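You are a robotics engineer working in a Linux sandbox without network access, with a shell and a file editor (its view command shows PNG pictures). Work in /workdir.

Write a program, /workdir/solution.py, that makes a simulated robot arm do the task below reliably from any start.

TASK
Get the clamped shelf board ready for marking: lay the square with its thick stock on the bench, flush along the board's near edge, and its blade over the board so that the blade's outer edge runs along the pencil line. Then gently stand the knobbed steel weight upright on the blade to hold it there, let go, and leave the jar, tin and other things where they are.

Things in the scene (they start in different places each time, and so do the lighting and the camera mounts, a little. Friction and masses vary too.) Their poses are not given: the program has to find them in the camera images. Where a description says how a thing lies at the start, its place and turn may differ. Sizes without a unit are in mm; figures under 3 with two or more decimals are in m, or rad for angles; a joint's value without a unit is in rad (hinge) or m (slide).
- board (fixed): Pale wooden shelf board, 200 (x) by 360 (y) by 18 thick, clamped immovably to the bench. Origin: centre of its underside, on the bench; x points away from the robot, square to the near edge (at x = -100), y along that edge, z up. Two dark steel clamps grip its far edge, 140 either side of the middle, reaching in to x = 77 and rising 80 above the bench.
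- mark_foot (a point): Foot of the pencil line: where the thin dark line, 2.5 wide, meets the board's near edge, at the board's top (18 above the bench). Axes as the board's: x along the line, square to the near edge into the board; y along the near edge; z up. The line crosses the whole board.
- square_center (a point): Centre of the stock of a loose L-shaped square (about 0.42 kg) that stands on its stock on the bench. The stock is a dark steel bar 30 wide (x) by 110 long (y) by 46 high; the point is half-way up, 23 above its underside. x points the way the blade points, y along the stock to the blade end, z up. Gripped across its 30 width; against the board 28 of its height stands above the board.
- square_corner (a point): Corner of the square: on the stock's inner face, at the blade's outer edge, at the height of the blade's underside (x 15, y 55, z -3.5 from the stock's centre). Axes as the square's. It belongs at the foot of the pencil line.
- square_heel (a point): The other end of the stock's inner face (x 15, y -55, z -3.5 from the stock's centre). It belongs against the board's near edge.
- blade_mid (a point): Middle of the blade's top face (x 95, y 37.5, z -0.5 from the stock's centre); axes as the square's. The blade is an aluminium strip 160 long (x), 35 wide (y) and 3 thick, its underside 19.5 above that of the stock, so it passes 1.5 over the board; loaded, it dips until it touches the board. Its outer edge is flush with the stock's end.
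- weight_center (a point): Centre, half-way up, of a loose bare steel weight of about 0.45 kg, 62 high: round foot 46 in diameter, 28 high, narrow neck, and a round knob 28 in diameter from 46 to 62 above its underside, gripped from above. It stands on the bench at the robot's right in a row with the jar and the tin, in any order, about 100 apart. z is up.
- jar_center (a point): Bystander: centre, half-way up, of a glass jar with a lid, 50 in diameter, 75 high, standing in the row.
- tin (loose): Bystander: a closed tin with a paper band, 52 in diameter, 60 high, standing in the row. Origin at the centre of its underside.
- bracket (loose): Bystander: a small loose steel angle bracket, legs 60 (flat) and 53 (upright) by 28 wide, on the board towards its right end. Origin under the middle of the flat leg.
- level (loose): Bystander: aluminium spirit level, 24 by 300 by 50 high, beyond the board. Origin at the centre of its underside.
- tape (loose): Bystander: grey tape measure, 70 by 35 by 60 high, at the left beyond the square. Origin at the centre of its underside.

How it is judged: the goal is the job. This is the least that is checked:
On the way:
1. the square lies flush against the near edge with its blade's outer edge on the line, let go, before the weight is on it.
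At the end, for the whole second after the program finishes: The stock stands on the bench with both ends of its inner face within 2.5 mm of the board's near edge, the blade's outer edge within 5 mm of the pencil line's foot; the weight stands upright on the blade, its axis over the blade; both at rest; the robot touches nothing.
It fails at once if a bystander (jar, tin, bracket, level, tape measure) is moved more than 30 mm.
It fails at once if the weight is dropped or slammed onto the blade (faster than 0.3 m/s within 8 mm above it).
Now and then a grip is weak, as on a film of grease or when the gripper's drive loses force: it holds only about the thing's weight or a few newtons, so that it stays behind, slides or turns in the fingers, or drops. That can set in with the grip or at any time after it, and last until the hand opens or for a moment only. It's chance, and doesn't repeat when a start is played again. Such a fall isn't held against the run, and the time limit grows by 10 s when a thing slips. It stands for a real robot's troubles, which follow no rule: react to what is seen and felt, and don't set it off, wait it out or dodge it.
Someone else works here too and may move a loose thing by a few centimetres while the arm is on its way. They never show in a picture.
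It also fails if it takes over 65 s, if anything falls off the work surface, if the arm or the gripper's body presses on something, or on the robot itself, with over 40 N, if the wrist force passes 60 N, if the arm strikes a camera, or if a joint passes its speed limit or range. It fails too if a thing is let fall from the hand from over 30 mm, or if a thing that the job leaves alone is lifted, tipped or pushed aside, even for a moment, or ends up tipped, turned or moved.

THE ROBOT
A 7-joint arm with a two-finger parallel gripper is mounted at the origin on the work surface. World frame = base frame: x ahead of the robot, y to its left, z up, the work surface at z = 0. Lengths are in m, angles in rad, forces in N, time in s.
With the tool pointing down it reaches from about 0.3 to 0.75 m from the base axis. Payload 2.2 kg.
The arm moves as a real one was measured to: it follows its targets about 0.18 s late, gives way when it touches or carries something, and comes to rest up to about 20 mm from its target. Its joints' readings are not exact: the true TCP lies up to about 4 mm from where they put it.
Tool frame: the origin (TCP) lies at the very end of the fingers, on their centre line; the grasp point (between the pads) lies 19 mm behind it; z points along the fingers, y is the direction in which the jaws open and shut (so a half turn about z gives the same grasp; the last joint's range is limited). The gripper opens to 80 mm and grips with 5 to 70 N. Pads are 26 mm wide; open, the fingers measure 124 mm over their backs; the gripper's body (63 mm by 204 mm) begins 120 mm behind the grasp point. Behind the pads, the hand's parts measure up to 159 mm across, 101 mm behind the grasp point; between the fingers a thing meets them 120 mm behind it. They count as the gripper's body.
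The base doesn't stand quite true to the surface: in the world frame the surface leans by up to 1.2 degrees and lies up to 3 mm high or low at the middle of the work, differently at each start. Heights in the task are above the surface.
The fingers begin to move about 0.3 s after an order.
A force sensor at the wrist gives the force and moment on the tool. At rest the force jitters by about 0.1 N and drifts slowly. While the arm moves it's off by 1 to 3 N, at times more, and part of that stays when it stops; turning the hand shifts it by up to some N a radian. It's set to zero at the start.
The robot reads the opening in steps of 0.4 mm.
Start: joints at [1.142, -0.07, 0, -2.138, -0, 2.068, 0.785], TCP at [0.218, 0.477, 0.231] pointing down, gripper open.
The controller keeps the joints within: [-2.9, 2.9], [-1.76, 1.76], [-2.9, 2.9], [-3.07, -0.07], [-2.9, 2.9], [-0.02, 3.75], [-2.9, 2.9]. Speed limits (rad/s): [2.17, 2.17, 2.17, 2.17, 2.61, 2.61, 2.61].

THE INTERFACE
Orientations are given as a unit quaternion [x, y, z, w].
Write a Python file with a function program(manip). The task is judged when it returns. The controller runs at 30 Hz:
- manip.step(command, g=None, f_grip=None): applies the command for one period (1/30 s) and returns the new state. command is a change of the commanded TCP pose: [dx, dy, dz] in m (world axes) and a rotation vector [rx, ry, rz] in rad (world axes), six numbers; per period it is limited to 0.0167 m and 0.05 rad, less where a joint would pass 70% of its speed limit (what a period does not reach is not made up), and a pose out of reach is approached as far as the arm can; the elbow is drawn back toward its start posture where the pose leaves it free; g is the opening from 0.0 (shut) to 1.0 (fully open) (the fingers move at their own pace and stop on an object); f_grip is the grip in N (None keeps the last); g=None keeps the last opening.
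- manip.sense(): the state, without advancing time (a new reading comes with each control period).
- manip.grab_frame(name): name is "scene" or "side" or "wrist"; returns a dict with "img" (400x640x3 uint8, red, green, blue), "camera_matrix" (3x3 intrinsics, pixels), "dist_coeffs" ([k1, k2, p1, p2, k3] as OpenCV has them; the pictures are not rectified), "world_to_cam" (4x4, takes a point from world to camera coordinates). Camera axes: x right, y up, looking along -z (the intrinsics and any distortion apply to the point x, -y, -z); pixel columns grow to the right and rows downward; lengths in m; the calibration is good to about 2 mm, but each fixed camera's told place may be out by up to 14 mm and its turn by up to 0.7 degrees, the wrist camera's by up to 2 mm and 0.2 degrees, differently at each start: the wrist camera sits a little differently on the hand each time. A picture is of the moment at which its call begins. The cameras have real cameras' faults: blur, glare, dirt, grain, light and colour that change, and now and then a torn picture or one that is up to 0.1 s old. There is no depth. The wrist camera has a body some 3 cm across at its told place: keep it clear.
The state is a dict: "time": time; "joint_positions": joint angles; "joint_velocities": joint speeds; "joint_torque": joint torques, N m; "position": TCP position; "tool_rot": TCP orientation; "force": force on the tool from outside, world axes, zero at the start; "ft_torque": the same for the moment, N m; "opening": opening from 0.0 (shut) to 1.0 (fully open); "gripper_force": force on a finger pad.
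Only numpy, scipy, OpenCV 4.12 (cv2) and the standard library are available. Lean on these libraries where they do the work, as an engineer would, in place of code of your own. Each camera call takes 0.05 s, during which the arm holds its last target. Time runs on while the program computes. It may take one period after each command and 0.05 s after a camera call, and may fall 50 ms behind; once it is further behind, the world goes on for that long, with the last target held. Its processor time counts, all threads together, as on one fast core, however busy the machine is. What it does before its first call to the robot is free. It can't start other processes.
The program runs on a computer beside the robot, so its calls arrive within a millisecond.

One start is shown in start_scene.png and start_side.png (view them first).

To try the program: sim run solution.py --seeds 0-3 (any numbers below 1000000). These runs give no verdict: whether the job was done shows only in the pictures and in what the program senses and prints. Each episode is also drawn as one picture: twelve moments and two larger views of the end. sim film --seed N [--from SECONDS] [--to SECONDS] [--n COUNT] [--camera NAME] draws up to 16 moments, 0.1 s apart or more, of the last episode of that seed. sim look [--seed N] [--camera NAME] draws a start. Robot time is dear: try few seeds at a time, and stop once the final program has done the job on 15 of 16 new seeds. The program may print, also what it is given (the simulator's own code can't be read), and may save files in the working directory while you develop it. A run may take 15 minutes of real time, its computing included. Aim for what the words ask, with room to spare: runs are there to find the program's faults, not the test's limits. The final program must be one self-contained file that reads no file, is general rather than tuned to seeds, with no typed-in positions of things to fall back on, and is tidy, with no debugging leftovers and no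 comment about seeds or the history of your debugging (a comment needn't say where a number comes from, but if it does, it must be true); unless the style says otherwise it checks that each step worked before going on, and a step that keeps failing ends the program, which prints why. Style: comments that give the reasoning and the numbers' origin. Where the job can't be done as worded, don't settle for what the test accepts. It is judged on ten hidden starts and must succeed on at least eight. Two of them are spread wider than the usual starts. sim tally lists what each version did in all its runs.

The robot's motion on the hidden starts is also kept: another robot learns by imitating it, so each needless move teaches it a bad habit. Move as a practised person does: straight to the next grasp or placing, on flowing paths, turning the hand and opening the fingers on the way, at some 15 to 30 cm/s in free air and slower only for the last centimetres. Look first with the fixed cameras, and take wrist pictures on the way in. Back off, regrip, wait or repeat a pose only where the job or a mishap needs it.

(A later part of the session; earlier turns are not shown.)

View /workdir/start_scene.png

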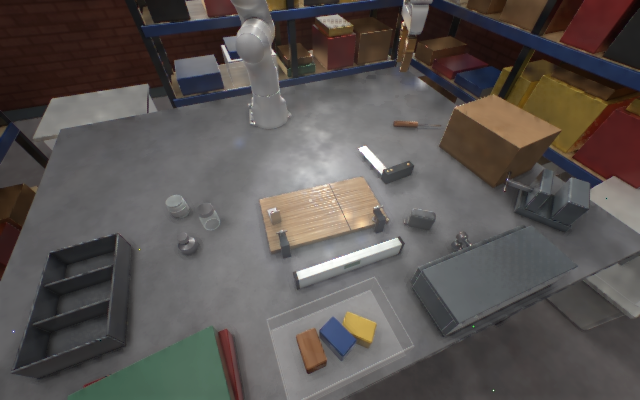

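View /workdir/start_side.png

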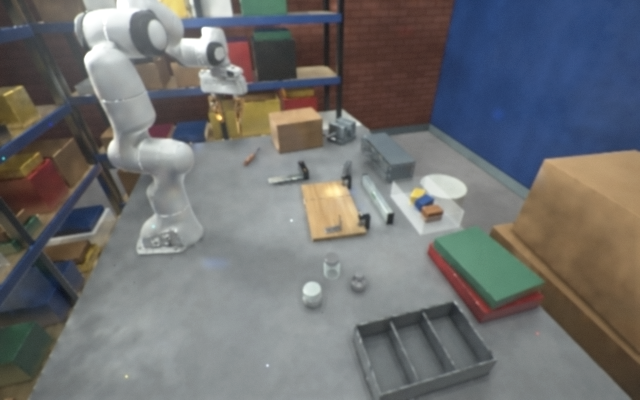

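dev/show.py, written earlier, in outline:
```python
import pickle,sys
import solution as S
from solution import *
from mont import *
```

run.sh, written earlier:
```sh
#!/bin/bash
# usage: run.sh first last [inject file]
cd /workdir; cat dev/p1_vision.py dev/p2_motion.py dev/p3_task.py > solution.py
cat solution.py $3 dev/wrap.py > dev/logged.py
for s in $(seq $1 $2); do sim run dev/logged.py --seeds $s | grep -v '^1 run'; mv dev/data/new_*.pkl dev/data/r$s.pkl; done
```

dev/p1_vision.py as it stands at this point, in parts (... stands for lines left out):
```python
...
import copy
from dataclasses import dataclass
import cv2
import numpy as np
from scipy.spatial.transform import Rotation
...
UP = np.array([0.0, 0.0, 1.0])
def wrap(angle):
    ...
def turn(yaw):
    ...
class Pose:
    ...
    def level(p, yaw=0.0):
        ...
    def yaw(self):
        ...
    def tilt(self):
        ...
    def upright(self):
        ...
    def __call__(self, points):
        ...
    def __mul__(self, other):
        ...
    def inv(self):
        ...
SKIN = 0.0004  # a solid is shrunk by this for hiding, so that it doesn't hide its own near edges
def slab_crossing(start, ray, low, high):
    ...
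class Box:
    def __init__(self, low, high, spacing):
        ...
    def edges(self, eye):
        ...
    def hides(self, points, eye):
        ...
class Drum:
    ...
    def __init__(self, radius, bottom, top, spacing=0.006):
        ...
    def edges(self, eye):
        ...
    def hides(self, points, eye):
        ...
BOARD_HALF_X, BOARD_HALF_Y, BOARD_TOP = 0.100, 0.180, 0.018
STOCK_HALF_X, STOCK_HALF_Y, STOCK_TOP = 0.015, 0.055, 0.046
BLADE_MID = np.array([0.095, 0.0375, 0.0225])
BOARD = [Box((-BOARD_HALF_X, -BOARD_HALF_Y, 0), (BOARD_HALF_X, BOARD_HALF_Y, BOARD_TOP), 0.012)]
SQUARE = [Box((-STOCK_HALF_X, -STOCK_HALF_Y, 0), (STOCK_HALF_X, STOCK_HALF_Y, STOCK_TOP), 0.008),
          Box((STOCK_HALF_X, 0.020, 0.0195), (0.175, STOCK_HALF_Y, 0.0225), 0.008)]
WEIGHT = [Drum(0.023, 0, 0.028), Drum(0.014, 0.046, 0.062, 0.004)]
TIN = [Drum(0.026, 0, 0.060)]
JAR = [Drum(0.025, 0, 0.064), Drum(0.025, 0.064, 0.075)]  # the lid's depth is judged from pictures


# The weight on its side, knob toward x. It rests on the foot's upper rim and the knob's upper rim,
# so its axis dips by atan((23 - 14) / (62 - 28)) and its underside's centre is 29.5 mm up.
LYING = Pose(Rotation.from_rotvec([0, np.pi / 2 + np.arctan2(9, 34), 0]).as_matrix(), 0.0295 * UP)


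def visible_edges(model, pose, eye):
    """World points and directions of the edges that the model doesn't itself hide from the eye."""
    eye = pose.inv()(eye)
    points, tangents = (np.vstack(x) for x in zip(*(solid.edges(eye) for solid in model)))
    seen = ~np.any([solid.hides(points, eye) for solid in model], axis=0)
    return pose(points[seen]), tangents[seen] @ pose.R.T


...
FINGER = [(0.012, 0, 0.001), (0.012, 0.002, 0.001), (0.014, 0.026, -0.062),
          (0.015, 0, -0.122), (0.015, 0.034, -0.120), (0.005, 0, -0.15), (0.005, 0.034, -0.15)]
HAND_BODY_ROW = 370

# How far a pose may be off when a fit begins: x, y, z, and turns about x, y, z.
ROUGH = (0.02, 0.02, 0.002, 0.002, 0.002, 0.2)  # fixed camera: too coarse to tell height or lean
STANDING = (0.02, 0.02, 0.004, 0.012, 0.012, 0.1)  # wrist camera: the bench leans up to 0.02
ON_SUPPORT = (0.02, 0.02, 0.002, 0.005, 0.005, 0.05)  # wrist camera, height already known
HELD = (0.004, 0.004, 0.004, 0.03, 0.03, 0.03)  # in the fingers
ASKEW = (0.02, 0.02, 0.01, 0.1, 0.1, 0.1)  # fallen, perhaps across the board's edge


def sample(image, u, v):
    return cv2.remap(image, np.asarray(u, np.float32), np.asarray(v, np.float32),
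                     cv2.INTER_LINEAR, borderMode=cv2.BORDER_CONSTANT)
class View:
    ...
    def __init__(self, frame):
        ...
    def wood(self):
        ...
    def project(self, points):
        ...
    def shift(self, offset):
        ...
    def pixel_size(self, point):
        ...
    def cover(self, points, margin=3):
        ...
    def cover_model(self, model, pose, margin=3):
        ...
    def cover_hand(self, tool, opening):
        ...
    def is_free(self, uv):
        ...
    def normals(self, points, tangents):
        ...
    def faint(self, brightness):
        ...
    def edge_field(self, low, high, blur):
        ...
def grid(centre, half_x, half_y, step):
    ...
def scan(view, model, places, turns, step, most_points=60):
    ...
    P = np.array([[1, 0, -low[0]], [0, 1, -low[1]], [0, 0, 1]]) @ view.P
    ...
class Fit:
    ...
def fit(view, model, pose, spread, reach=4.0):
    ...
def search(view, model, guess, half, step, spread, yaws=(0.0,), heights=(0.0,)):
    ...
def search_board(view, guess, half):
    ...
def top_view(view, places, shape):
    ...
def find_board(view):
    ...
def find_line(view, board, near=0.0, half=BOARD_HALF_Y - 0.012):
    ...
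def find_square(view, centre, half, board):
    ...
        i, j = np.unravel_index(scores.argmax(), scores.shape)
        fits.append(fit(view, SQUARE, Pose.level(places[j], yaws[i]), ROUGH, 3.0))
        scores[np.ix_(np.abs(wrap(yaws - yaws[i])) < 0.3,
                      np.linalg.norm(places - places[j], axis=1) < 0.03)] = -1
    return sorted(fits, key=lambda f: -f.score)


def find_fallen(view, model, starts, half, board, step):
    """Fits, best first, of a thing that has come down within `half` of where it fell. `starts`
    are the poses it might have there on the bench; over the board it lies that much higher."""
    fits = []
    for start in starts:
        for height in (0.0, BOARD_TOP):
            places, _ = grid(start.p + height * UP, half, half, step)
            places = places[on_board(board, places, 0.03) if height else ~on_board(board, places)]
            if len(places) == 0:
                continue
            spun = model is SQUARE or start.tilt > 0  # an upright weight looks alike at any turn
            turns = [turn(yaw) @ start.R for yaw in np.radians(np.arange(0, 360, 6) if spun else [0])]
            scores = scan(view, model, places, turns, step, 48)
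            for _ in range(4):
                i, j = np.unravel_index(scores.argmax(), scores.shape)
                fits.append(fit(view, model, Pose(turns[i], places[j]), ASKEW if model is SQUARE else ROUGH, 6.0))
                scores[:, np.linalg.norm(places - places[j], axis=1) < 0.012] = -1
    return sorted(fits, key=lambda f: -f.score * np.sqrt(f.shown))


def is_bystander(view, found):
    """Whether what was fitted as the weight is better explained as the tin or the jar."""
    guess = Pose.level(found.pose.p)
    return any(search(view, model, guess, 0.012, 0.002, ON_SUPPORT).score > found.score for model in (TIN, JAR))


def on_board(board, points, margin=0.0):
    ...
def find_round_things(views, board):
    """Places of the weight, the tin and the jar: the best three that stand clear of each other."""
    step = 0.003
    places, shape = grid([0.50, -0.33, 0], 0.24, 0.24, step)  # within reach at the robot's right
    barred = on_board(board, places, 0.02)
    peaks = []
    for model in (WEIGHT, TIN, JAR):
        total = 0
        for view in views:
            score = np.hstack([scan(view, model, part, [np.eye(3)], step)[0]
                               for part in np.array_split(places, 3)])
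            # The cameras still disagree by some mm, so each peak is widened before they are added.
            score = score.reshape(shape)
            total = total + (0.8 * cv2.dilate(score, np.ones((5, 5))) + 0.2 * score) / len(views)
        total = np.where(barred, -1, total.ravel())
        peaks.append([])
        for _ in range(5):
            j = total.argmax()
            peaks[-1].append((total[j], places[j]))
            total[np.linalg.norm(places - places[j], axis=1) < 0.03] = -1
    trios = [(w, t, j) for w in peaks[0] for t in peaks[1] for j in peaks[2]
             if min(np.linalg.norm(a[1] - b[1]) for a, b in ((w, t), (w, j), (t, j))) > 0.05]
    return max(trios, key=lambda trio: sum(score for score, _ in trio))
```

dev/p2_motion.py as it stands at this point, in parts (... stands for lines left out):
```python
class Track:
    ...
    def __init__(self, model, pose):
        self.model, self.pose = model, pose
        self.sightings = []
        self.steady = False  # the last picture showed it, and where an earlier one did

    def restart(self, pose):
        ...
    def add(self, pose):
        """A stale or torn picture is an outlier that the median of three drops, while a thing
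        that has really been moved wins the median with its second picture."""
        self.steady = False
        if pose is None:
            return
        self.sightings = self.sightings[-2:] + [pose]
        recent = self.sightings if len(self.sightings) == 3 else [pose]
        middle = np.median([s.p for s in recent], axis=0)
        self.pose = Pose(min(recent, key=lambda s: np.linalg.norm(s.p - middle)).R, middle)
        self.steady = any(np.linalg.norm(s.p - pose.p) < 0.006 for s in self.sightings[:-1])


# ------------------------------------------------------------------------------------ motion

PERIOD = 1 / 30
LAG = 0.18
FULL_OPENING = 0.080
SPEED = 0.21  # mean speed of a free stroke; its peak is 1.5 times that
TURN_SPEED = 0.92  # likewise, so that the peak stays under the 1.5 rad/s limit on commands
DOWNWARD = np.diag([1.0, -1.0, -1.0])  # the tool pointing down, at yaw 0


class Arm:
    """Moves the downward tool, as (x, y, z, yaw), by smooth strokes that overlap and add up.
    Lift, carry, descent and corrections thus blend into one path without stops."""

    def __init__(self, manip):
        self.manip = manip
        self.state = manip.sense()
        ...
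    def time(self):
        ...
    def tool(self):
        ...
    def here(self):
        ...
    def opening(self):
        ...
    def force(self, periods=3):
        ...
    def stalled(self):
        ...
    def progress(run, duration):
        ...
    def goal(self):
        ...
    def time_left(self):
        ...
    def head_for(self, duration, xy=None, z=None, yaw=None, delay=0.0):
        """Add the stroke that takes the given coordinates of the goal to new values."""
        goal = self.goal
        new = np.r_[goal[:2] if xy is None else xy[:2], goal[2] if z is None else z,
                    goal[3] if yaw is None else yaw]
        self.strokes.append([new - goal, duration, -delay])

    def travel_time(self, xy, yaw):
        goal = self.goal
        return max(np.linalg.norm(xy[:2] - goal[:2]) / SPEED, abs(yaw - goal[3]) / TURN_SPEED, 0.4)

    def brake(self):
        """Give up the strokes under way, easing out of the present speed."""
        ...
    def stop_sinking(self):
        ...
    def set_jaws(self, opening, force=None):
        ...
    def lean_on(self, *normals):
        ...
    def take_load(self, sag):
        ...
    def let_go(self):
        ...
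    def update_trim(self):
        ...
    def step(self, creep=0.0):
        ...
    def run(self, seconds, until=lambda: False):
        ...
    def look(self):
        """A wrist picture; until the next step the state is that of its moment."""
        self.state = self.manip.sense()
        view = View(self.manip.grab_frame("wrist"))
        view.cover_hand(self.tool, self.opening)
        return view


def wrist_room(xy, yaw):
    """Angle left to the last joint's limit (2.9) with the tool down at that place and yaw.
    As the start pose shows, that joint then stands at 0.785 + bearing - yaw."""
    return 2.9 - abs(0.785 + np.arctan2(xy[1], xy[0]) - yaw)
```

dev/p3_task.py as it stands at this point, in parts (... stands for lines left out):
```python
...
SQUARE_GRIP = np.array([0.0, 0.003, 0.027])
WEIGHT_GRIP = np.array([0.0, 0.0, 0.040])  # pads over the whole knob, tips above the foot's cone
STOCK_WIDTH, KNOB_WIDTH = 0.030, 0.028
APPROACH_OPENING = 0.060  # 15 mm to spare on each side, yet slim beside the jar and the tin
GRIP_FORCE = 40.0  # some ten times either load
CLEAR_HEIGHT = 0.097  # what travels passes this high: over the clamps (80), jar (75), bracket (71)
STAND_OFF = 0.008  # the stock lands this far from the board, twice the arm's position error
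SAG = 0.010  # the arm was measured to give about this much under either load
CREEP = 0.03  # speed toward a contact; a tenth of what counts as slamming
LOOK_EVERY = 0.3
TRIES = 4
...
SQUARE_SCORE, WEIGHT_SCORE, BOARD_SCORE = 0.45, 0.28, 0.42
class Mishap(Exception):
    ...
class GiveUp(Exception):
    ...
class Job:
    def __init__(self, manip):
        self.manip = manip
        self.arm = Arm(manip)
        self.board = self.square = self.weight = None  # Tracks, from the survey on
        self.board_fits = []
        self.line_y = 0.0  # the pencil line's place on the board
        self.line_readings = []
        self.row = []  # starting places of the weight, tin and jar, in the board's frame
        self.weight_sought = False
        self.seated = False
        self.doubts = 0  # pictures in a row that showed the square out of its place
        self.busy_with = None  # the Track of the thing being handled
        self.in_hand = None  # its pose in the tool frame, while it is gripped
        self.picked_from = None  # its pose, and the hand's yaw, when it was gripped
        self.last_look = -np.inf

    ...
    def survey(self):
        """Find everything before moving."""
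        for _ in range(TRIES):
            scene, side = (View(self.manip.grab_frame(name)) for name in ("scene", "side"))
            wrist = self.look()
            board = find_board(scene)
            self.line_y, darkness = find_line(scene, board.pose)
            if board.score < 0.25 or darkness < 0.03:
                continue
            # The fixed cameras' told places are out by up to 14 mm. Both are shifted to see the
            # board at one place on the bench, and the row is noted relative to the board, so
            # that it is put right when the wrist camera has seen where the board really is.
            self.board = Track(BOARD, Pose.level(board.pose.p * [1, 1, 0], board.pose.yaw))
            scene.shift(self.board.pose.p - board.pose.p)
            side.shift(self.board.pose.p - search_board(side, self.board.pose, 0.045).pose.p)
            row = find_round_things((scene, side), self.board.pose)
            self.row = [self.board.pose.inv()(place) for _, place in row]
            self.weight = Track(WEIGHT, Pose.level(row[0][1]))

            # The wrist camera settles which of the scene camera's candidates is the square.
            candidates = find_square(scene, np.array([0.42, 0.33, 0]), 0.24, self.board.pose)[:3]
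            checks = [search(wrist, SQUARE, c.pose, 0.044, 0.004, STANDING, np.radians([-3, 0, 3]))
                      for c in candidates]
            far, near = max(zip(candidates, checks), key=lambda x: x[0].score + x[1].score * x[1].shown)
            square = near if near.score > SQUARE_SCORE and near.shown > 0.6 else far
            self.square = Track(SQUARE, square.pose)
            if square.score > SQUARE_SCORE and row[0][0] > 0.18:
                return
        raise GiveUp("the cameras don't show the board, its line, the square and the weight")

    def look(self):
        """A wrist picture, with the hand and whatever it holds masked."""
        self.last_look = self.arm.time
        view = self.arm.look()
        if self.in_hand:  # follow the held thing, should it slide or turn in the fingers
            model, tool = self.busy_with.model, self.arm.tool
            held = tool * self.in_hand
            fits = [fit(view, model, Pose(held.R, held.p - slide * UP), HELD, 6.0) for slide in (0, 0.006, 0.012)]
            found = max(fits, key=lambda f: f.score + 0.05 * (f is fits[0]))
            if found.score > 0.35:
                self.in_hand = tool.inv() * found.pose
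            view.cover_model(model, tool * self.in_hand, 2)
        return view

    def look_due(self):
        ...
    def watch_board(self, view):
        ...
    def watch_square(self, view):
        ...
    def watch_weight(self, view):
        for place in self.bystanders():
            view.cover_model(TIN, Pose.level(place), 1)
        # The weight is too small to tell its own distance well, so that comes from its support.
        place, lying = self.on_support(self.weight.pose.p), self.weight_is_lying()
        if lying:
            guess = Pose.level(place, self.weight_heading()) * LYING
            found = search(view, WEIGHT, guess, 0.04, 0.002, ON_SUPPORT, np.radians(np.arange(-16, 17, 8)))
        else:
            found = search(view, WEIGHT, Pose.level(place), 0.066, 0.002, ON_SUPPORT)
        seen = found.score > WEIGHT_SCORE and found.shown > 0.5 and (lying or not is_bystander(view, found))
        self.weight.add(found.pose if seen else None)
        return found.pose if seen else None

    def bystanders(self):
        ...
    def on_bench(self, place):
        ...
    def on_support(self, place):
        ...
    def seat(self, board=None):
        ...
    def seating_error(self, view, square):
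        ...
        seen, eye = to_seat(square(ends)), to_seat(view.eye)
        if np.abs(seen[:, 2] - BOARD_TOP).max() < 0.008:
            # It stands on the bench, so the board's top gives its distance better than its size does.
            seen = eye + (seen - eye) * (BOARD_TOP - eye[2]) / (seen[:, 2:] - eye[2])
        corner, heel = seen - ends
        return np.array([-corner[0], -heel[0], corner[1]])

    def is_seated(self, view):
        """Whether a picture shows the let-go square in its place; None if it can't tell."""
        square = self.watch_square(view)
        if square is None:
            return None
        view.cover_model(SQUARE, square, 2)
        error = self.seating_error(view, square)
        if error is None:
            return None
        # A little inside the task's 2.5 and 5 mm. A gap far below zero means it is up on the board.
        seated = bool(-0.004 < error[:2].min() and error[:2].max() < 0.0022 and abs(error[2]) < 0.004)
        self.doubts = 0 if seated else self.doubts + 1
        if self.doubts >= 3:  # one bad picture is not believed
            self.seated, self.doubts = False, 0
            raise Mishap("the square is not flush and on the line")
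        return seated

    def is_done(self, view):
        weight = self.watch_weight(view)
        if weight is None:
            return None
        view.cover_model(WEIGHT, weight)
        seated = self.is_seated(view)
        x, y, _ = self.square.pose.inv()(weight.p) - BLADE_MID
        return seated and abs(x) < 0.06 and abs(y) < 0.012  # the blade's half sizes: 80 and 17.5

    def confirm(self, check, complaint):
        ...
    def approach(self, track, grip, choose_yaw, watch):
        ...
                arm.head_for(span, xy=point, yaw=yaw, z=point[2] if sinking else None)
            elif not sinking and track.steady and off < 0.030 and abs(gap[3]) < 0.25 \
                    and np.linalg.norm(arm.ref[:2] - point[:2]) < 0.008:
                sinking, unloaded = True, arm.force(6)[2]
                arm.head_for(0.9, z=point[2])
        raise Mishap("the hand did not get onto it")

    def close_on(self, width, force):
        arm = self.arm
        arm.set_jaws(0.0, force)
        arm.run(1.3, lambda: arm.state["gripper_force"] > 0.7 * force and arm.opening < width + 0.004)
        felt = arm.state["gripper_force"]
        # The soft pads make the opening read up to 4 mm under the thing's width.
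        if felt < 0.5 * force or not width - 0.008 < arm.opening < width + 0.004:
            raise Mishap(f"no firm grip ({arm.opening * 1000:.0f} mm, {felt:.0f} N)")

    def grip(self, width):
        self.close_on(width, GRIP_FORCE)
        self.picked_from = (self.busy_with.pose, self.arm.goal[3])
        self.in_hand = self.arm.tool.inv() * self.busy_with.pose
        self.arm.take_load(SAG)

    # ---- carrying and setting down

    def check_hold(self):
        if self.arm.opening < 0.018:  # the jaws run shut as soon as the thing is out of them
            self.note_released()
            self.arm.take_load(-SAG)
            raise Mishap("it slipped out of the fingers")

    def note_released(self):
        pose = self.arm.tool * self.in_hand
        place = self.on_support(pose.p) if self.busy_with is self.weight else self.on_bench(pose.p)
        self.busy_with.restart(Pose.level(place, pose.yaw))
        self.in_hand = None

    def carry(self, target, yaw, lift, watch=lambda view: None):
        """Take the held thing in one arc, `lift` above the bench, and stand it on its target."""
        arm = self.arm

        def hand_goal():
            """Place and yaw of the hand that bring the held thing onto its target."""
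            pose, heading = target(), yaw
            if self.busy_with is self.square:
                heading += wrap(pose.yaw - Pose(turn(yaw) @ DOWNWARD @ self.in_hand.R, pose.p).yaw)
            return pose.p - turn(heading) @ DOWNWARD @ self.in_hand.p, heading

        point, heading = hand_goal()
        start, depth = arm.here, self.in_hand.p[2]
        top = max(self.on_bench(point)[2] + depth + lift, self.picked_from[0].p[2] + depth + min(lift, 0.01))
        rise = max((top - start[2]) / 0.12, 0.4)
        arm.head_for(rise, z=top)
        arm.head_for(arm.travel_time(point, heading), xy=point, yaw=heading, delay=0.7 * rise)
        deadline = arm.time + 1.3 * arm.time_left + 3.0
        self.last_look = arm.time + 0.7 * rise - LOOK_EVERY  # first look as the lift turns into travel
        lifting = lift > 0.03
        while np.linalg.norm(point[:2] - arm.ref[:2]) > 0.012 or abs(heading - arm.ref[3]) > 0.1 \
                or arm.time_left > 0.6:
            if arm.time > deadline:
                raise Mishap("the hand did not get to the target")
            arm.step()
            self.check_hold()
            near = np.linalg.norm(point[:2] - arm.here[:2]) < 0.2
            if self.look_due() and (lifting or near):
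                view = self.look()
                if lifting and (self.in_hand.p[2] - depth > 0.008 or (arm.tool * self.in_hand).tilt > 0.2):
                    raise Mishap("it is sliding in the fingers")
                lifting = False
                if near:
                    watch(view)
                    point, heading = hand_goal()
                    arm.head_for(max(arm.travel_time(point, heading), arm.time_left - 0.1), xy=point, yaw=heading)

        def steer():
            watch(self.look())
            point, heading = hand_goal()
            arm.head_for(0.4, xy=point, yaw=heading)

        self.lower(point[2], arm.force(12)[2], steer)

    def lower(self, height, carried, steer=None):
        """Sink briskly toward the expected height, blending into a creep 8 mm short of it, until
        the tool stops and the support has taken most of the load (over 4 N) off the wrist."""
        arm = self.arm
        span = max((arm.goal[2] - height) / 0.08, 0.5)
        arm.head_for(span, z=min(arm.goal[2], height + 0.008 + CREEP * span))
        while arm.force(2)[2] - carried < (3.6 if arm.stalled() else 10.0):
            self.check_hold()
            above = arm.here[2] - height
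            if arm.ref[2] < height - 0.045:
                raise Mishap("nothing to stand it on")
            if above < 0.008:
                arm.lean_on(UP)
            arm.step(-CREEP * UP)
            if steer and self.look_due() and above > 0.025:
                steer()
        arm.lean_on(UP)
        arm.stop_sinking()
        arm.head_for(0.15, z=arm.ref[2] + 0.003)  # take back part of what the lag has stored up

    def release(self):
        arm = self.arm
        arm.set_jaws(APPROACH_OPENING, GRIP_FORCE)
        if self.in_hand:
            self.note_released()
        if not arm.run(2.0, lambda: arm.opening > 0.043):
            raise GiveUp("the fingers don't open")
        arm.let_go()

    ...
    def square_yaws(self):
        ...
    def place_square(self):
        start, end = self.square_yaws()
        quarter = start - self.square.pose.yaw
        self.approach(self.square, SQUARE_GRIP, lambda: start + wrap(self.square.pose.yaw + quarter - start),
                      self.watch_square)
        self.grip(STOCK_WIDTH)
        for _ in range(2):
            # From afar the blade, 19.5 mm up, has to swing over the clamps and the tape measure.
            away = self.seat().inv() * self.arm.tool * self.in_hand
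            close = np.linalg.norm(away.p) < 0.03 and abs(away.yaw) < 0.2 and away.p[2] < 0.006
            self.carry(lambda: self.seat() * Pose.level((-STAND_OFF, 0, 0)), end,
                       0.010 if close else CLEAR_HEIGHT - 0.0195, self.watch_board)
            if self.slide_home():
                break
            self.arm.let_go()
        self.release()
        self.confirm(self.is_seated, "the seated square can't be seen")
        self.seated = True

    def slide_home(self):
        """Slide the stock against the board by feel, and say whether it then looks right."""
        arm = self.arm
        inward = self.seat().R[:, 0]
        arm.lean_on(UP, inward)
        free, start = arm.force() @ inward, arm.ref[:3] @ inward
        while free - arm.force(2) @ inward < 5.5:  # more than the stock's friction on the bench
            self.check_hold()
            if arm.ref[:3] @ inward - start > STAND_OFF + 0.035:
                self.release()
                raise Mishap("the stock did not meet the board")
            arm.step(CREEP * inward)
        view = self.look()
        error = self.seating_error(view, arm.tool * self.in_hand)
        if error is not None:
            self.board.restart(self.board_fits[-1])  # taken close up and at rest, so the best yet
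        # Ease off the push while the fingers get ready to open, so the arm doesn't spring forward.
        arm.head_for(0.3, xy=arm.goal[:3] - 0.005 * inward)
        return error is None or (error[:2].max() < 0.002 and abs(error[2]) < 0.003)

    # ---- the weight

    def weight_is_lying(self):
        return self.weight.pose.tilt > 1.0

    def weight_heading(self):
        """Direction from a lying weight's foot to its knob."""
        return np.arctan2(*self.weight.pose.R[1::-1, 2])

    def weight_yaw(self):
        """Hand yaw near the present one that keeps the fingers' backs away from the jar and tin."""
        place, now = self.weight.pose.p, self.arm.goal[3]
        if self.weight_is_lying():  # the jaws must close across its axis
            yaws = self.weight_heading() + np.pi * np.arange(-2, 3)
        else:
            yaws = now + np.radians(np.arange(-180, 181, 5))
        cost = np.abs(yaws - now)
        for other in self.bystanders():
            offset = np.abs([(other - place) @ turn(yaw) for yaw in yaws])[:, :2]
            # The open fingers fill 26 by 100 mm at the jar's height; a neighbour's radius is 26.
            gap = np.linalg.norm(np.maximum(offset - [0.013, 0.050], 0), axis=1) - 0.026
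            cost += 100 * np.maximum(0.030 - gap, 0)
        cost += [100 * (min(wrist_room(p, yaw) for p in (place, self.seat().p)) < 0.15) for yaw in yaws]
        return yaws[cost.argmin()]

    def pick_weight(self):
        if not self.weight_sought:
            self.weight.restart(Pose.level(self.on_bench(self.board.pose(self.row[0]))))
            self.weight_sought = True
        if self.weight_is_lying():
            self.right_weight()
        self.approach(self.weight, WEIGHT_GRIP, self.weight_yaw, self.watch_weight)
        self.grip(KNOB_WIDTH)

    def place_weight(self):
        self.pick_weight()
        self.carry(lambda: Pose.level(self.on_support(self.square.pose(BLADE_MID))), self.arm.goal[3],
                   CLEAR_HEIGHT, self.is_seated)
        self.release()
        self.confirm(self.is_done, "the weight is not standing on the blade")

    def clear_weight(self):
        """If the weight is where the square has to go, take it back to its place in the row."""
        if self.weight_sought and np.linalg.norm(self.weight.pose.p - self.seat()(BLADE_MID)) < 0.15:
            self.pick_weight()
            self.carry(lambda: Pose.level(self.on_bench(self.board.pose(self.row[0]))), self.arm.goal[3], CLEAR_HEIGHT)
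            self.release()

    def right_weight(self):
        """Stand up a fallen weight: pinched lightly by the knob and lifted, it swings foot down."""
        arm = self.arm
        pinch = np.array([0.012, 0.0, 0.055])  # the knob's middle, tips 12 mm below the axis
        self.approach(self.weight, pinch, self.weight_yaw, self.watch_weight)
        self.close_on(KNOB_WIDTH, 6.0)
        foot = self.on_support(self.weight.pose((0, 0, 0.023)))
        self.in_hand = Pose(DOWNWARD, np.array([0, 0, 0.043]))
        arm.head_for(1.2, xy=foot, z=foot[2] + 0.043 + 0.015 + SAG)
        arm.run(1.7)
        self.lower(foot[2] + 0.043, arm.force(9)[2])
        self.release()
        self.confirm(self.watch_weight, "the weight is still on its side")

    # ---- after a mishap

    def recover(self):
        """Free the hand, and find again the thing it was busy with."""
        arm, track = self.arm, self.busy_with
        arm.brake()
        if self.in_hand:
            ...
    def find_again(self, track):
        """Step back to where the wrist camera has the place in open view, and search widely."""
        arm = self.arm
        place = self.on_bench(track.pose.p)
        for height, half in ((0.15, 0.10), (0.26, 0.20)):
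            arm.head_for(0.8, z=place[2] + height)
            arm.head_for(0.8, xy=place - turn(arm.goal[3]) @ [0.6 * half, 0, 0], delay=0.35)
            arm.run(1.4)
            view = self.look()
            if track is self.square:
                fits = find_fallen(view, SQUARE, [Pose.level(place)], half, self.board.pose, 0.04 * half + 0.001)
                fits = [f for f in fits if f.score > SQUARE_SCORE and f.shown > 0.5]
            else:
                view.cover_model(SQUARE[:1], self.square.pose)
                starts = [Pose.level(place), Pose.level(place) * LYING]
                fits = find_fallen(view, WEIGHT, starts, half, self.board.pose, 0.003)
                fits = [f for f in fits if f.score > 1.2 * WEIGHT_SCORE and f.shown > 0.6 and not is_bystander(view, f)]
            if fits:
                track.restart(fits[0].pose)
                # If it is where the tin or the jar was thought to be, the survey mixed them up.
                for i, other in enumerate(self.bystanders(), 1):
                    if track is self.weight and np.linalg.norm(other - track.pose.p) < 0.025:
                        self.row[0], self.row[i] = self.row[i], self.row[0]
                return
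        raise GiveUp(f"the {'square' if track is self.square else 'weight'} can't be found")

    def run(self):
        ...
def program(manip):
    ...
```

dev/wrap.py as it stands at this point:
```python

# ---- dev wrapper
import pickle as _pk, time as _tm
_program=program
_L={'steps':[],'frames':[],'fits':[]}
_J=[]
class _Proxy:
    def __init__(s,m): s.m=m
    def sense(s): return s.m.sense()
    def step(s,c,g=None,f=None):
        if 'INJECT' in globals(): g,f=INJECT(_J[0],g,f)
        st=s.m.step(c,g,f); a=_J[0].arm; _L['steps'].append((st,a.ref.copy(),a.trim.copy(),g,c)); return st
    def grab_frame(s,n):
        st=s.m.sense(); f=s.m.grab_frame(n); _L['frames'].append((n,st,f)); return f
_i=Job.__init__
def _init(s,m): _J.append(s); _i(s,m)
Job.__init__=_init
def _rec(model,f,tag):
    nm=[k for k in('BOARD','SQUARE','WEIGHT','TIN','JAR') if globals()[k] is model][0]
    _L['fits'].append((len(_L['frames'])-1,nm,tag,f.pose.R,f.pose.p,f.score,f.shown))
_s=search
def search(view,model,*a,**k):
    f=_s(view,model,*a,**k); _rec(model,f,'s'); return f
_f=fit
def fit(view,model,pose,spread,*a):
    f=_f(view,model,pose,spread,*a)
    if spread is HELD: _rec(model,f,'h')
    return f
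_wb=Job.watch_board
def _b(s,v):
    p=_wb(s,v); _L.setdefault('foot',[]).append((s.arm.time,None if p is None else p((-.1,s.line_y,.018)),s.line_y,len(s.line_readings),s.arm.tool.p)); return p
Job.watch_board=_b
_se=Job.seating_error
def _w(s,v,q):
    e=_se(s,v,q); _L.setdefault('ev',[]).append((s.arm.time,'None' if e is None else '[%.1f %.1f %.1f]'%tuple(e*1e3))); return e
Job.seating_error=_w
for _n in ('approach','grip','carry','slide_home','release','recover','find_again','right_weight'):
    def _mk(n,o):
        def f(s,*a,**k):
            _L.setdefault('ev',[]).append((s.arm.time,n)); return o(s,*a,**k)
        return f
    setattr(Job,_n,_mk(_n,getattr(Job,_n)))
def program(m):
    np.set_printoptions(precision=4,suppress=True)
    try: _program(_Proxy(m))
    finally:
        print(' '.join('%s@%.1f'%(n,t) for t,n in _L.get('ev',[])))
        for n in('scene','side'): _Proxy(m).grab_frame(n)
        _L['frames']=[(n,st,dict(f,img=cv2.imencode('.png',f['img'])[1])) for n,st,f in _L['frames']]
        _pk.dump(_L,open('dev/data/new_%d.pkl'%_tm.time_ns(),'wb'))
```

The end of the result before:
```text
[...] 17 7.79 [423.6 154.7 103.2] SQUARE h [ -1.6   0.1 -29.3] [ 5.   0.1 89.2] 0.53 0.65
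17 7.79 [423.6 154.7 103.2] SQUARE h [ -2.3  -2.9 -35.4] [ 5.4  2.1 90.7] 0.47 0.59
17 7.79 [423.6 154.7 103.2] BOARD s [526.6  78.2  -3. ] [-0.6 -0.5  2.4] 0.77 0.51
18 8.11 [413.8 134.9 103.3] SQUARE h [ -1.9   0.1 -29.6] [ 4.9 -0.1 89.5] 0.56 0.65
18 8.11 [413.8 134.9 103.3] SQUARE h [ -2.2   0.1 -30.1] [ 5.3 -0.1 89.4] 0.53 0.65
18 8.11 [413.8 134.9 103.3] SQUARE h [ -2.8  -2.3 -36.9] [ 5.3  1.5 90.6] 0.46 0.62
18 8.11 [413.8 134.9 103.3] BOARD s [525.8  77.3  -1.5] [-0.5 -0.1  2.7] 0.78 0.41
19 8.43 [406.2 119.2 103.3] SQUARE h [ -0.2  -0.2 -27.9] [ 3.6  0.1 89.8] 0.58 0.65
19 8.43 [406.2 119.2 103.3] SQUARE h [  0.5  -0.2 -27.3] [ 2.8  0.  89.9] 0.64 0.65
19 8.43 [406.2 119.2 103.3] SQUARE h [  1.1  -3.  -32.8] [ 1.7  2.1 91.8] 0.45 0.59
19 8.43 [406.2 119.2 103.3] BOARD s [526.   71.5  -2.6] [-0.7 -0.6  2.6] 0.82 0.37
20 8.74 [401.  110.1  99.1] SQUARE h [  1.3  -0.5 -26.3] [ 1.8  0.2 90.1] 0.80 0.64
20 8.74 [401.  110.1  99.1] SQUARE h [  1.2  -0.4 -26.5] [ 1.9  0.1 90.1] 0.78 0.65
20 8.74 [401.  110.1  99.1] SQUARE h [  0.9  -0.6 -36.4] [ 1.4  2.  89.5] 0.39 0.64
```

```bash
cd /workdir/dev; python3 show.py 35 fits | awk '$2>9.2 && $2<12.5'; python3 show.py 30 ims 12 15 18; cp a.png b.png; python3 -c "
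from show import *
L=load(35);print([(i,round(f[1]['time'],1)) for i,f in enumerate(L['frames']) if 9<f[1]['time']<13])"; I=$(python3 show.py 35 fits | awk '$2>9.5 && $2<12.5 {print $1}' | uniq); python3 show.py 35 ims $I; python3 -c "
import cv2,numpy as np
cv2.imwrite('a.png',np.vstack([cv2.imread('b.png'),cv2.imread('a.png')]))"
```

View /workdir/dev/a.png

```text
17 9.30 [ 511.2 -202.4   80.4] SQUARE h [ -3.8  -0.2 -32.1] [ 5.6 -0.9 89.3] 0.62 0.65
17 9.30 [ 511.2 -202.4   80.4] SQUARE h [ -3.9  -0.1 -32.4] [ 5.7 -0.9 89.3] 0.61 0.65
17 9.30 [ 511.2 -202.4   80.4] SQUARE h [ -5.1   1.2 -41.4] [ 6.2 -0.4 91.2] 0.56 0.64
17 9.30 [ 511.2 -202.4   80.4] BOARD s [ 620.4 -105.    -6.4] [ 0.1 -0.7  8.6] 0.72 0.50
18 9.62 [ 512.9 -201.7   56.7] SQUARE h [ -3.8  -0.1 -32.2] [ 5.5 -0.8 89.3] 0.61 0.65
18 9.62 [ 512.9 -201.7   56.7] SQUARE h [ -3.8   0.  -32.5] [ 5.5 -0.8 89.3] 0.59 0.65
18 9.62 [ 512.9 -201.7   56.7] SQUARE h [ -5.1   0.6 -41.7] [ 6.2  0.2 91.4] 0.56 0.65
18 9.62 [ 512.9 -201.7   56.7] BOARD s [ 621.  -104.6   -6.6] [ 0.3 -0.6  8.7] 0.72 0.52
19 11.47 [ 519.1 -196.6   20.9] SQUARE h [ -4.6   0.3 -33.8] [ 5.8  0.6 89. ] 0.58 0.65
19 11.47 [ 519.1 -196.6   20.9] SQUARE h [ -4.6   0.4 -34.1] [ 5.5  0.7 88.9] 0.60 0.64
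19 11.47 [ 519.1 -196.6   20.9] SQUARE h [ -5.2   1.8 -39.6] [ 5.7 -0.9 89.1] 0.61 0.64
19 11.47 [ 519.1 -196.6   20.9] BOARD s [ 621.  -103.9   -5.8] [ 0.2 -0.3  8.6] 0.67 0.50
20 12.25 [ 529.8 -200.6   21.9] SQUARE s [ 518.2 -198.8   -5.9] [ 0.4 -0.2  8.5] 0.64 0.73
20 12.25 [ 529.8 -200.6   21.9] BOARD s [ 620.4 -104.2   -6.1] [ 0.3 -0.6  8.7] 0.77 0.44
[(17, 9.3), (18, 9.6), (19, 11.5), (20, 12.2), (21, 12.6), (22, 12.9)]
```

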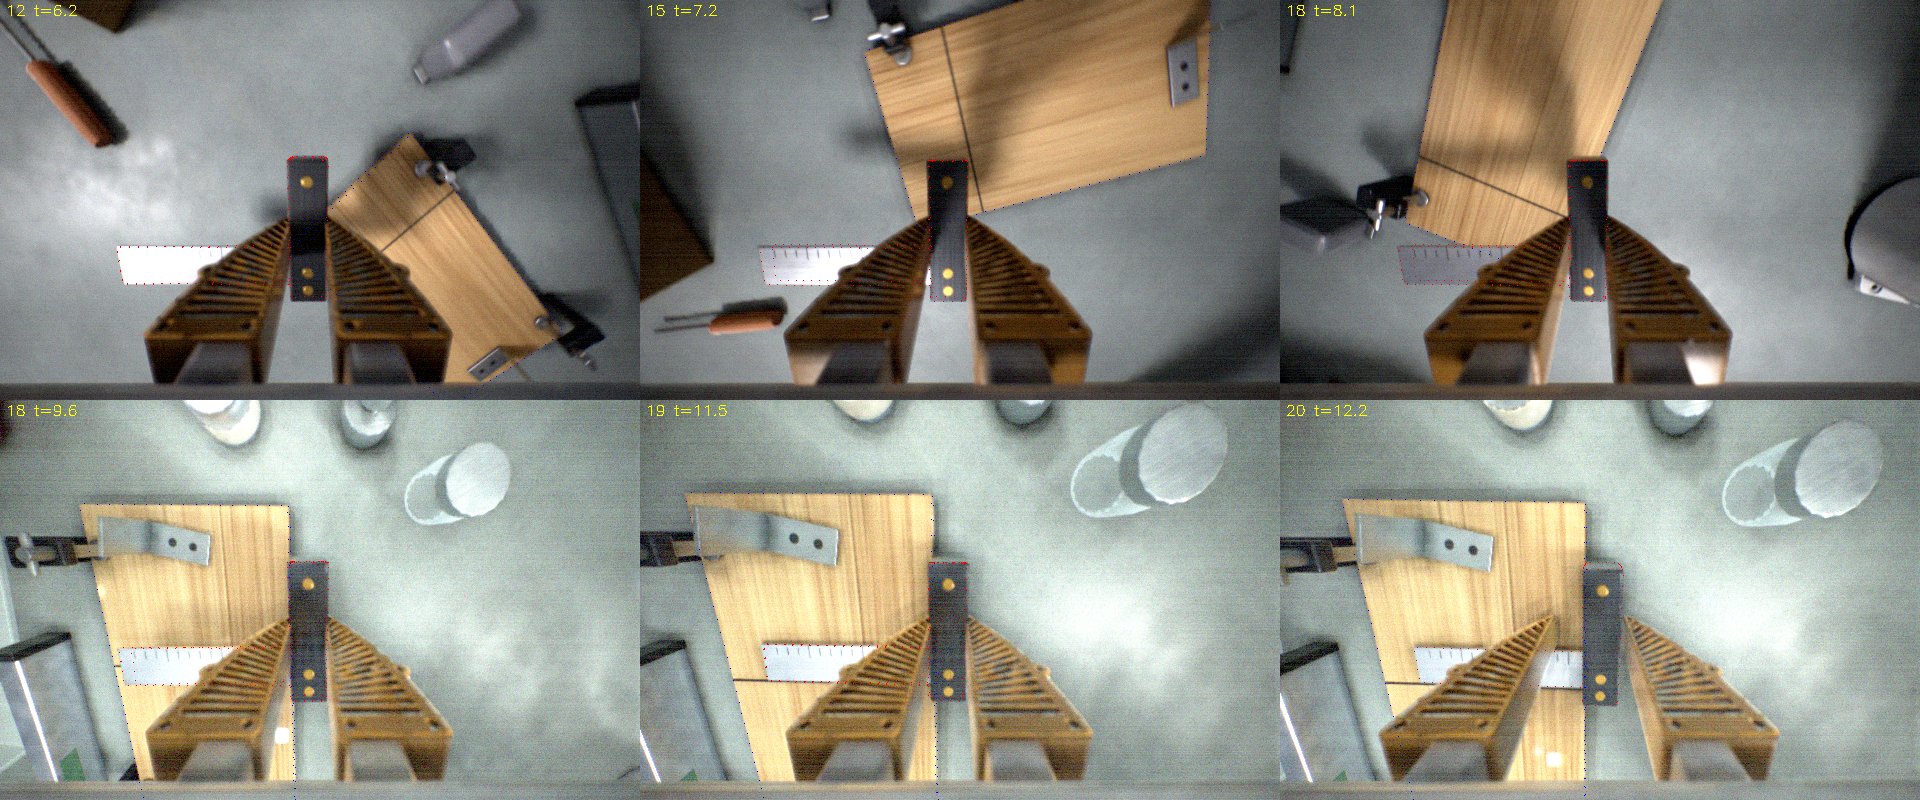

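```bash
cd /workdir; cat dev/p1_vision.py dev/p2_motion.py > dev/probe2.py; cat >> dev/probe2.py <<'E'
def program(m):
    np.set_printoptions(precision=3,suppress=True)
    a=Arm(m); xy=np.array([.42,.12])
    a.head_for(3.2,xy=xy,z=.15,yaw=-1.7); a.run(3.6)
    for yaw in (-1.7,-1.85,-2.0,-2.15):
        a.head_for(.5,yaw=yaw); a.run(1.2); print(yaw,'room %.2f'%wrist_room(xy,yaw),a.here,np.array(a.state['joint_positions']),a.trim)
E
sim run dev/probe2.py --seeds 1
```

```text
seed 1: ran (9.7 s)
  peaks (forces smoothed over 0.04 s; joint_speed as a share of its limit): {'wrist_N': 0.46, 'joint_speed': 0.66}
  printed:
    -1.7 room 0.14 [ 0.42   0.119  0.15  -1.701] [ 0.349 -0.228 -0.071 -2.536 -0.026  2.308  2.784] [ 0.007  0.005  0.001  0.019 -0.018 -0.021]
    -1.85 room -0.01 [ 0.421  0.12   0.149 -1.851] [ 0.09  -0.228  0.188 -2.534  0.057  2.308  2.871] [ 0.006  0.004  0.003  0.018 -0.019 -0.024]
    -2.0 room -0.16 [ 0.422  0.121  0.151 -2.003] [-0.419 -0.292  0.695 -2.527  0.249  2.288  2.879] [-0.005 -0.002  0.003 -0.001 -0.006 -0.026]
    -2.15 room -0.31 [ 0.418  0.116  0.151 -2.158] [-0.737 -0.434  1.005 -2.525  0.451  2.23   2.879] [ 0.001  0.004  0.002  0.013  0.001 -0.018]
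seed 1 drawn, picture: /workdir/pics/film_65_1.png
1 run
```

```bash
cd /workdir/dev; python3 - <<'E'
def cut(s,a,b,new=''):
    i=s.index(a);j=s.index(b,i);return s[:i]+new+s[j:]
def rep(s,a,b):
    assert a in s,a
    return s.replace(a,b)
s=open('p1_vision.py').read()
s=cut(s,"# The weight on its side","def visible_edges")
s=cut(s,"def find_fallen","def is_bystander",'''def find_fallen(view, model, place, half, board):
    """Fits, best first, of a thing that has come down upright within `half` of a place on the
    bench, where it may also have landed on the board."""
    if model is SQUARE:
        step, yaws, spread = 0.04 * half, np.radians(np.arange(0, 360, 6)), ASKEW
    else:
        step, yaws, spread = 0.002, [0.0], ON_SUPPORT
    turns = [turn(yaw) for yaw in yaws]
    fits = []
    for height in (0.0, BOARD_TOP):
        places, _ = grid(place + height * UP, half, half, max(step, half / 80))
        places = places[on_board(board, places, 0.03) if height else ~on_board(board, places)]
        if len(places):
            scores = scan(view, model, places, turns, step, 48)
            for _ in range(4):
                i, j = np.unravel_index(scores.argmax(), scores.shape)
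                fits.append(fit(view, model, Pose(turns[i], places[j]), spread, 6.0))
                scores[:, np.linalg.norm(places - places[j], axis=1) < 0.012] = -1
    return sorted(fits, key=lambda f: -f.score * np.sqrt(f.shown))


''')
s=rep(s,"HELD = (0.004, 0.004, 0.004, 0.03, 0.03, 0.03)  # in the fingers","GRIPPED = (0.003, 0.003, 0.0004, 0.002, 0.002, 0.02)  # in the fingers, just as it was picked up\nSLIPPING = (0.004, 0.004, 0.004, 0.03, 0.03, 0.03)  # in the fingers, sliding or turning")
s=rep(s,"grid([0.50, -0.33, 0], 0.24, 0.24, step)","grid([0.51, -0.33, 0], 0.25, 0.25, step)")
open('p1_vision.py','w').write(s)

s=open('p2_motion.py').read()
s=cut(s,'        """A stale or torn','        self.steady = False\n        if pose','''        """The newest sighting, taken from closest, is believed if it agrees with the median of the
        last three. A stale or torn picture doesn't, and is dropped, while a thing that has really
        been moved wins the median with its second picture."""
''')
s=cut(s,"        recent = self.sightings if","        self.steady = any",'''        middle = np.median([s.p for s in self.sightings], axis=0)
        if len(self.sightings) < 3 or np.linalg.norm(pose.p - middle) < 0.004:
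            self.pose = pose
        else:
            self.pose = min(self.sightings, key=lambda s: np.linalg.norm(s.p - middle))
''')
s=cut(s,"        goal = self.goal\n        return max(np.linalg.norm","    def brake",'''        goal = self.goal
        last_joint = abs(last_joint_angle(xy, yaw) - last_joint_angle(goal, goal[3]))
        return max(np.linalg.norm(xy[:2] - goal[:2]) / SPEED, abs(yaw - goal[3]) / TURN_SPEED,
                   last_joint / LAST_JOINT_SPEED, 0.4)

''')
s=rep(s,"DOWNWARD = ","LAST_JOINT_SPEED = 1.1  # likewise, under the controller's 70% of 2.61 rad/s\nDOWNWARD = ")
s=s[:s.index("def wrist_room")]
s=rep(s,"class Arm:",'''def last_joint_angle(xy, yaw):
    """With the tool pointing down; the start pose has it at 0.785 when yaw equals bearing."""
    return 0.785 + np.arctan2(xy[1], xy[0]) - yaw


def wrist_room(xy, yaw):
    return 2.9 - abs(last_joint_angle(xy, yaw))


class Arm:''')
open('p2_motion.py','w').write(s)

s=open('p3_task.py').read()
s=rep(s,"np.array([0.42, 0.33, 0]), 0.24,","np.array([0.44, 0.34, 0]), 0.264,")
s=cut(s,"        if self.in_hand:  # follow","        return view",'''        if self.in_hand:
            # Faint edges let a free fit wander, so the thing is taken to sit as it was picked up
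            # unless having slid or turned in the fingers explains the picture clearly better.
            model, tool = self.busy_with.model, self.arm.tool
            firm = search(view, model, tool * self.as_gripped, 0.004, 0.001, GRIPPED)
            last = tool * self.in_hand
            slid = max((fit(view, model, Pose(last.R, last.p - drop * UP), SLIPPING, 6.0) for drop in (0, 0.008)),
                       key=lambda f: f.score)
            found = slid if slid.score > firm.score + 0.12 else firm
            if found.score > 0.35:
                self.in_hand = tool.inv() * found.pose
            view.cover_model(model, tool * self.in_hand, 2)
''')
s=rep(s,'''        self.in_hand = None  # its pose in the tool frame, while it is gripped
        self.picked_from = None  # its pose, and the hand's yaw, when it was gripped
''','''        self.in_hand = None  # its pose in the tool frame, while it is gripped
        self.as_gripped = None  # the same, at the moment of gripping
        self.picked_from = self.picked_at = None  # its pose, and the hand's, at that moment
''')
s=cut(s,"        place, lying = ","        self.weight.add(",'''        found = search(view, WEIGHT, Pose.level(self.on_support(self.weight.pose.p)), 0.066, 0.002, ON_SUPPORT)
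        seen = found.score > WEIGHT_SCORE and found.shown > 0.5 and not is_bystander(view, found)
''')
s=rep(s,'''    def is_seated(self, view):
        """Whether a picture shows the let-go square in its place; None if it can't tell."""''','''    def is_seated(self, view, slack=0.0):
        """Whether a picture shows the let-go square in its place; None if it can't tell."""''')
s=cut(s,"        # A little inside the task's","        self.doubts = 0 if",'''        # A little inside the task's 2.5 and 5 mm. A gap far below zero means it is up on the board.
        gaps, along = error[:2], abs(error[2])
        seated = bool(gaps.min() > -0.004 - slack and gaps.max() < 0.0022 + slack and along < 0.0035 + slack)
''')
s=rep(s,'''    def is_done(self, view):''','''    def is_still_seated(self, view):
        """Seen from higher up or half hidden, the same square reads up to 1.5 mm differently."""
        return self.is_seated(view, 0.0015)

    def is_done(self, view):''')
s=rep(s,"seated = self.is_seated(view)\n        x, y","seated = self.is_still_seated(view)\n        x, y")
s=rep(s,"CLEAR_HEIGHT, self.is_seated)","CLEAR_HEIGHT, self.is_still_seated)")
s=cut(s,"    def close_on(","    # ---- carrying",'''    def grip(self, width):
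        arm = self.arm
        arm.set_jaws(0.0, GRIP_FORCE)
        arm.run(1.3, self.grip_is_firm)
        # The soft pads make the opening read up to 7 mm under the thing's width.
        if not (self.grip_is_firm() and width - 0.009 < arm.opening < width + 0.004):
            raise Mishap(f"no firm grip ({arm.opening * 1000:.0f} mm, {arm.state['gripper_force']:.0f} N)")
        self.picked_from, self.picked_at = self.busy_with.pose, arm.here
        self.in_hand = self.as_gripped = arm.tool.inv() * self.busy_with.pose
        arm.take_load(SAG)

    def grip_is_firm(self):
        return self.arm.state["gripper_force"] > 0.6 * GRIP_FORCE

''')
s=rep(s,"self.picked_from[0].p[2] + depth + min(lift, 0.01))","self.picked_from.p[2] + depth + 0.01)")
s=rep(s,'''            self.check_hold()
            near =''','''            self.check_hold()
            if lifting and not self.grip_is_firm():  # better put down now than dropped from on high
                raise Mishap("the grip has gone weak")
            near =''')
s=rep(s,"above > 0.025:","above > 0.015:")
s=rep(s,"arm.head_for(0.3, xy=arm.goal[:3] - 0.005 * inward)","arm.head_for(0.2, xy=arm.ref[:3] - ((arm.ref - arm.here)[:3] @ inward - 0.003) * inward)")
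s=cut(s,"    def weight_is_lying","    def weight_yaw")
s=cut(s,"        if self.weight_is_lying():  # the jaws","        cost = np.abs(yaws","        yaws = now + np.radians(np.arange(-180, 181, 5))\n")
s=cut(s,"        if self.weight_is_lying():\n","        self.approach(self.weight, WEIGHT_GRIP")
s=cut(s,"    def right_weight","    # ---- after a mishap")
s=cut(s,"        if self.in_hand:\n            pose, yaw","        self.release()\n        watch =",'''        if self.in_hand and np.linalg.norm(self.picked_at[:2] - arm.here[:2]) > 0.05:
            self.carry(lambda: self.picked_from, self.picked_at[3], CLEAR_HEIGHT)
        elif self.in_hand:  # barely lifted, if at all: straight back down to where it was gripped
            arm.take_load(-SAG)
            x, y, z, yaw = self.picked_at
            arm.head_for(0.3, xy=(x, y), yaw=yaw)
            arm.head_for(max((arm.goal[2] - z) / 0.08, 0.4), z=z)
            arm.run(arm.time_left)
''')
s=cut(s,"            if track is self.square:\n                fits","            if fits:",'''            if track is self.square:
                fits = [f for f in find_fallen(view, SQUARE, place, half, self.board.pose)
                        if f.score > SQUARE_SCORE and f.shown > 0.5]
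            else:
                view.cover_model(SQUARE[:1], self.square.pose)
                fits = [f for f in find_fallen(view, WEIGHT, place, half, self.board.pose)
                        if f.score > 1.15 * WEIGHT_SCORE and f.shown > 0.6 and not is_bystander(view, f)]
''')
s=rep(s,'''can't be found")''','''is not to be seen standing upright")''')
open('p3_task.py','w').write(s)
s=open('wrap.py').read()
s=rep(s,",'right_weight'","");s=rep(s,"spread is HELD","spread is SLIPPING")
open('wrap.py','w').write(s)
E
cat > brief.sh <<'E'
grep -v -e drawn -e printed | sed -E 's/peaks \(.*limit\)//; s/(approach|grip|carry|slide_home)@[0-9.]+ //g; s/@[0-9.]+//g'
E
(./run.sh 30 30; ./run.sh 35 35; ./run.sh 27 27; ./run.sh 38 42) | bash brief.sh
```

```text
seed 30: ran (24.91 s, 0.88 s of it while the program computed)
  : {'wrist_N': 10.67, 'joint_speed': 0.5}
    Done: the square is on the line and the weight stands on its blade.
    [-0.6 0.5 -1.7] release [-0.4 0.2 -2.7] [1.3 1.7 -2.1] [0.5 2.2 -4.0] [-0.1 -0.0 -3.4] [0.2 0.2 -3.3] [0.2 0.1 -3.5] [0.1 0.2 -3.4] release [-1.1 -0.3 -2.3]
seed 35: ran (21.55 s, 0.98 s of it while the program computed)
  : {'wrist_N': 8.99, 'joint_speed': 0.38}; upsets: ['square was moved 22 mm at 1.8 s']
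    Done: the square is on the line and the weight stands on its blade.
    [0.1 1.0 3.0] release [-0.4 0.1 1.2] [-0.5 0.2 1.2] [-0.2 -0.3 -0.4] [-0.0 -0.1 -0.2] [-0.1 -0.1 -0.0] [0.0 0.2 -0.0] release [0.0 0.3 -0.4]
seed 27: ran (22.72 s, 0.84 s of it while the program computed)
  : {'wrist_N': 7.96, 'joint_speed': 0.61}; upsets: ['square was moved 32 mm at 1.7 s']
    Done: the square is on the line and the weight stands on its blade.
    [-0.6 -1.0 -0.7] release [-0.1 -0.1 -0.2] [0.5 0.2 -1.8] [-0.2 -0.4 -1.5] [0.2 0.8 -0.0] [-0.5 0.2 0.2] [-0.7 -0.6 0.0] [0.6 0.3 -0.1] [0.3 0.0 -0.1] release [-0.3 -0.6 0.2]
seed 38: ran (20.16 s, 0.47 s of it while the program computed)
  : {'wrist_N': 9.96, 'joint_speed': 0.56}; upsets: ['square was moved 34 mm at 1.4 s']
    Done: the square is on the line and the weight stands on its blade.
    [0.5 -0.2 -0.0] release [-0.1 -0.0 -0.4] [0.0 0.6 -0.1] [0.1 0.7 -0.3] [-0.0 1.2 1.2] [0.2 0.6 0.3] [0.3 0.1 -0.2] [0.4 0.5 0.1] [0.4 -0.0 -0.1] release [0.4 -0.2 -0.1]
seed 39: ran (22.48 s, 0.62 s of it while the program computed)
  : {'wrist_N': 12.01, 'joint_speed': 0.64}
    Done: the square is on the line and the weight stands on its blade.
    [-0.5 -0.4 0.7] release [-0.0 -0.2 0.4] [0.0 -0.2 -0.8] [-0.5 -0.5 0.1] [0.1 0.9 0.9] [0.2 0.4 1.0] [0.1 0.2 0.8] [-0.1 -0.2 0.8] release [-0.3 -0.5 1.5]
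seed 40: ran (22.47 s, 0.72 s of it while the program computed)
  : {'wrist_N': 7.82, 'joint_speed': 0.62}
    Done: the square is on the line and the weight stands on its blade.
    [-0.1 -0.5 -0.6] release [-0.0 -0.3 -0.4] [-1.7 -0.7 1.5] [-0.6 -0.6 -0.1] [-0.2 -0.2 0.1] [0.6 -0.5 -0.6] [0.6 -0.8 -0.8] [0.6 -0.9 -0.7] [0.9 -0.4 -0.6] release [0.4 -1.6 -1.1]
seed 41: ran (20.25 s, 0.78 s of it while the program computed)
  : {'wrist_N': 9.74, 'joint_speed': 0.59}; upsets: ['square was moved 15 mm at 1.3 s']
    Done: the square is on the line and the weight stands on its blade.
    [-0.6 -1.3 -1.8] release [0.1 0.2 -1.9] [0.3 1.0 -2.8] [1.2 1.9 -1.8] [0.9 0.7 -1.8] [1.6 0.6 -2.0] [1.7 0.5 -1.6] [1.7 0.4 -1.5] release [1.5 -0.1 -2.0]
seed 42: ran (22.14 s, 0.71 s of it while the program computed)
  : {'wrist_N': 8.1, 'joint_speed': 0.63}
    Done: the square is on the line and the weight stands on its blade.
    [-0.5 -0.8 0.5] release [-0.4 -0.5 0.7] [0.1 0.4 0.7] [-0.1 -0.1 0.1] [-0.6 -0.4 0.7] [-0.4 0.1 0.9] [-0.8 -0.3 1.0] [-1.0 0.1 1.2] [-0.6 0.1 1.1] release [-0.1 0.1 0.9]
```

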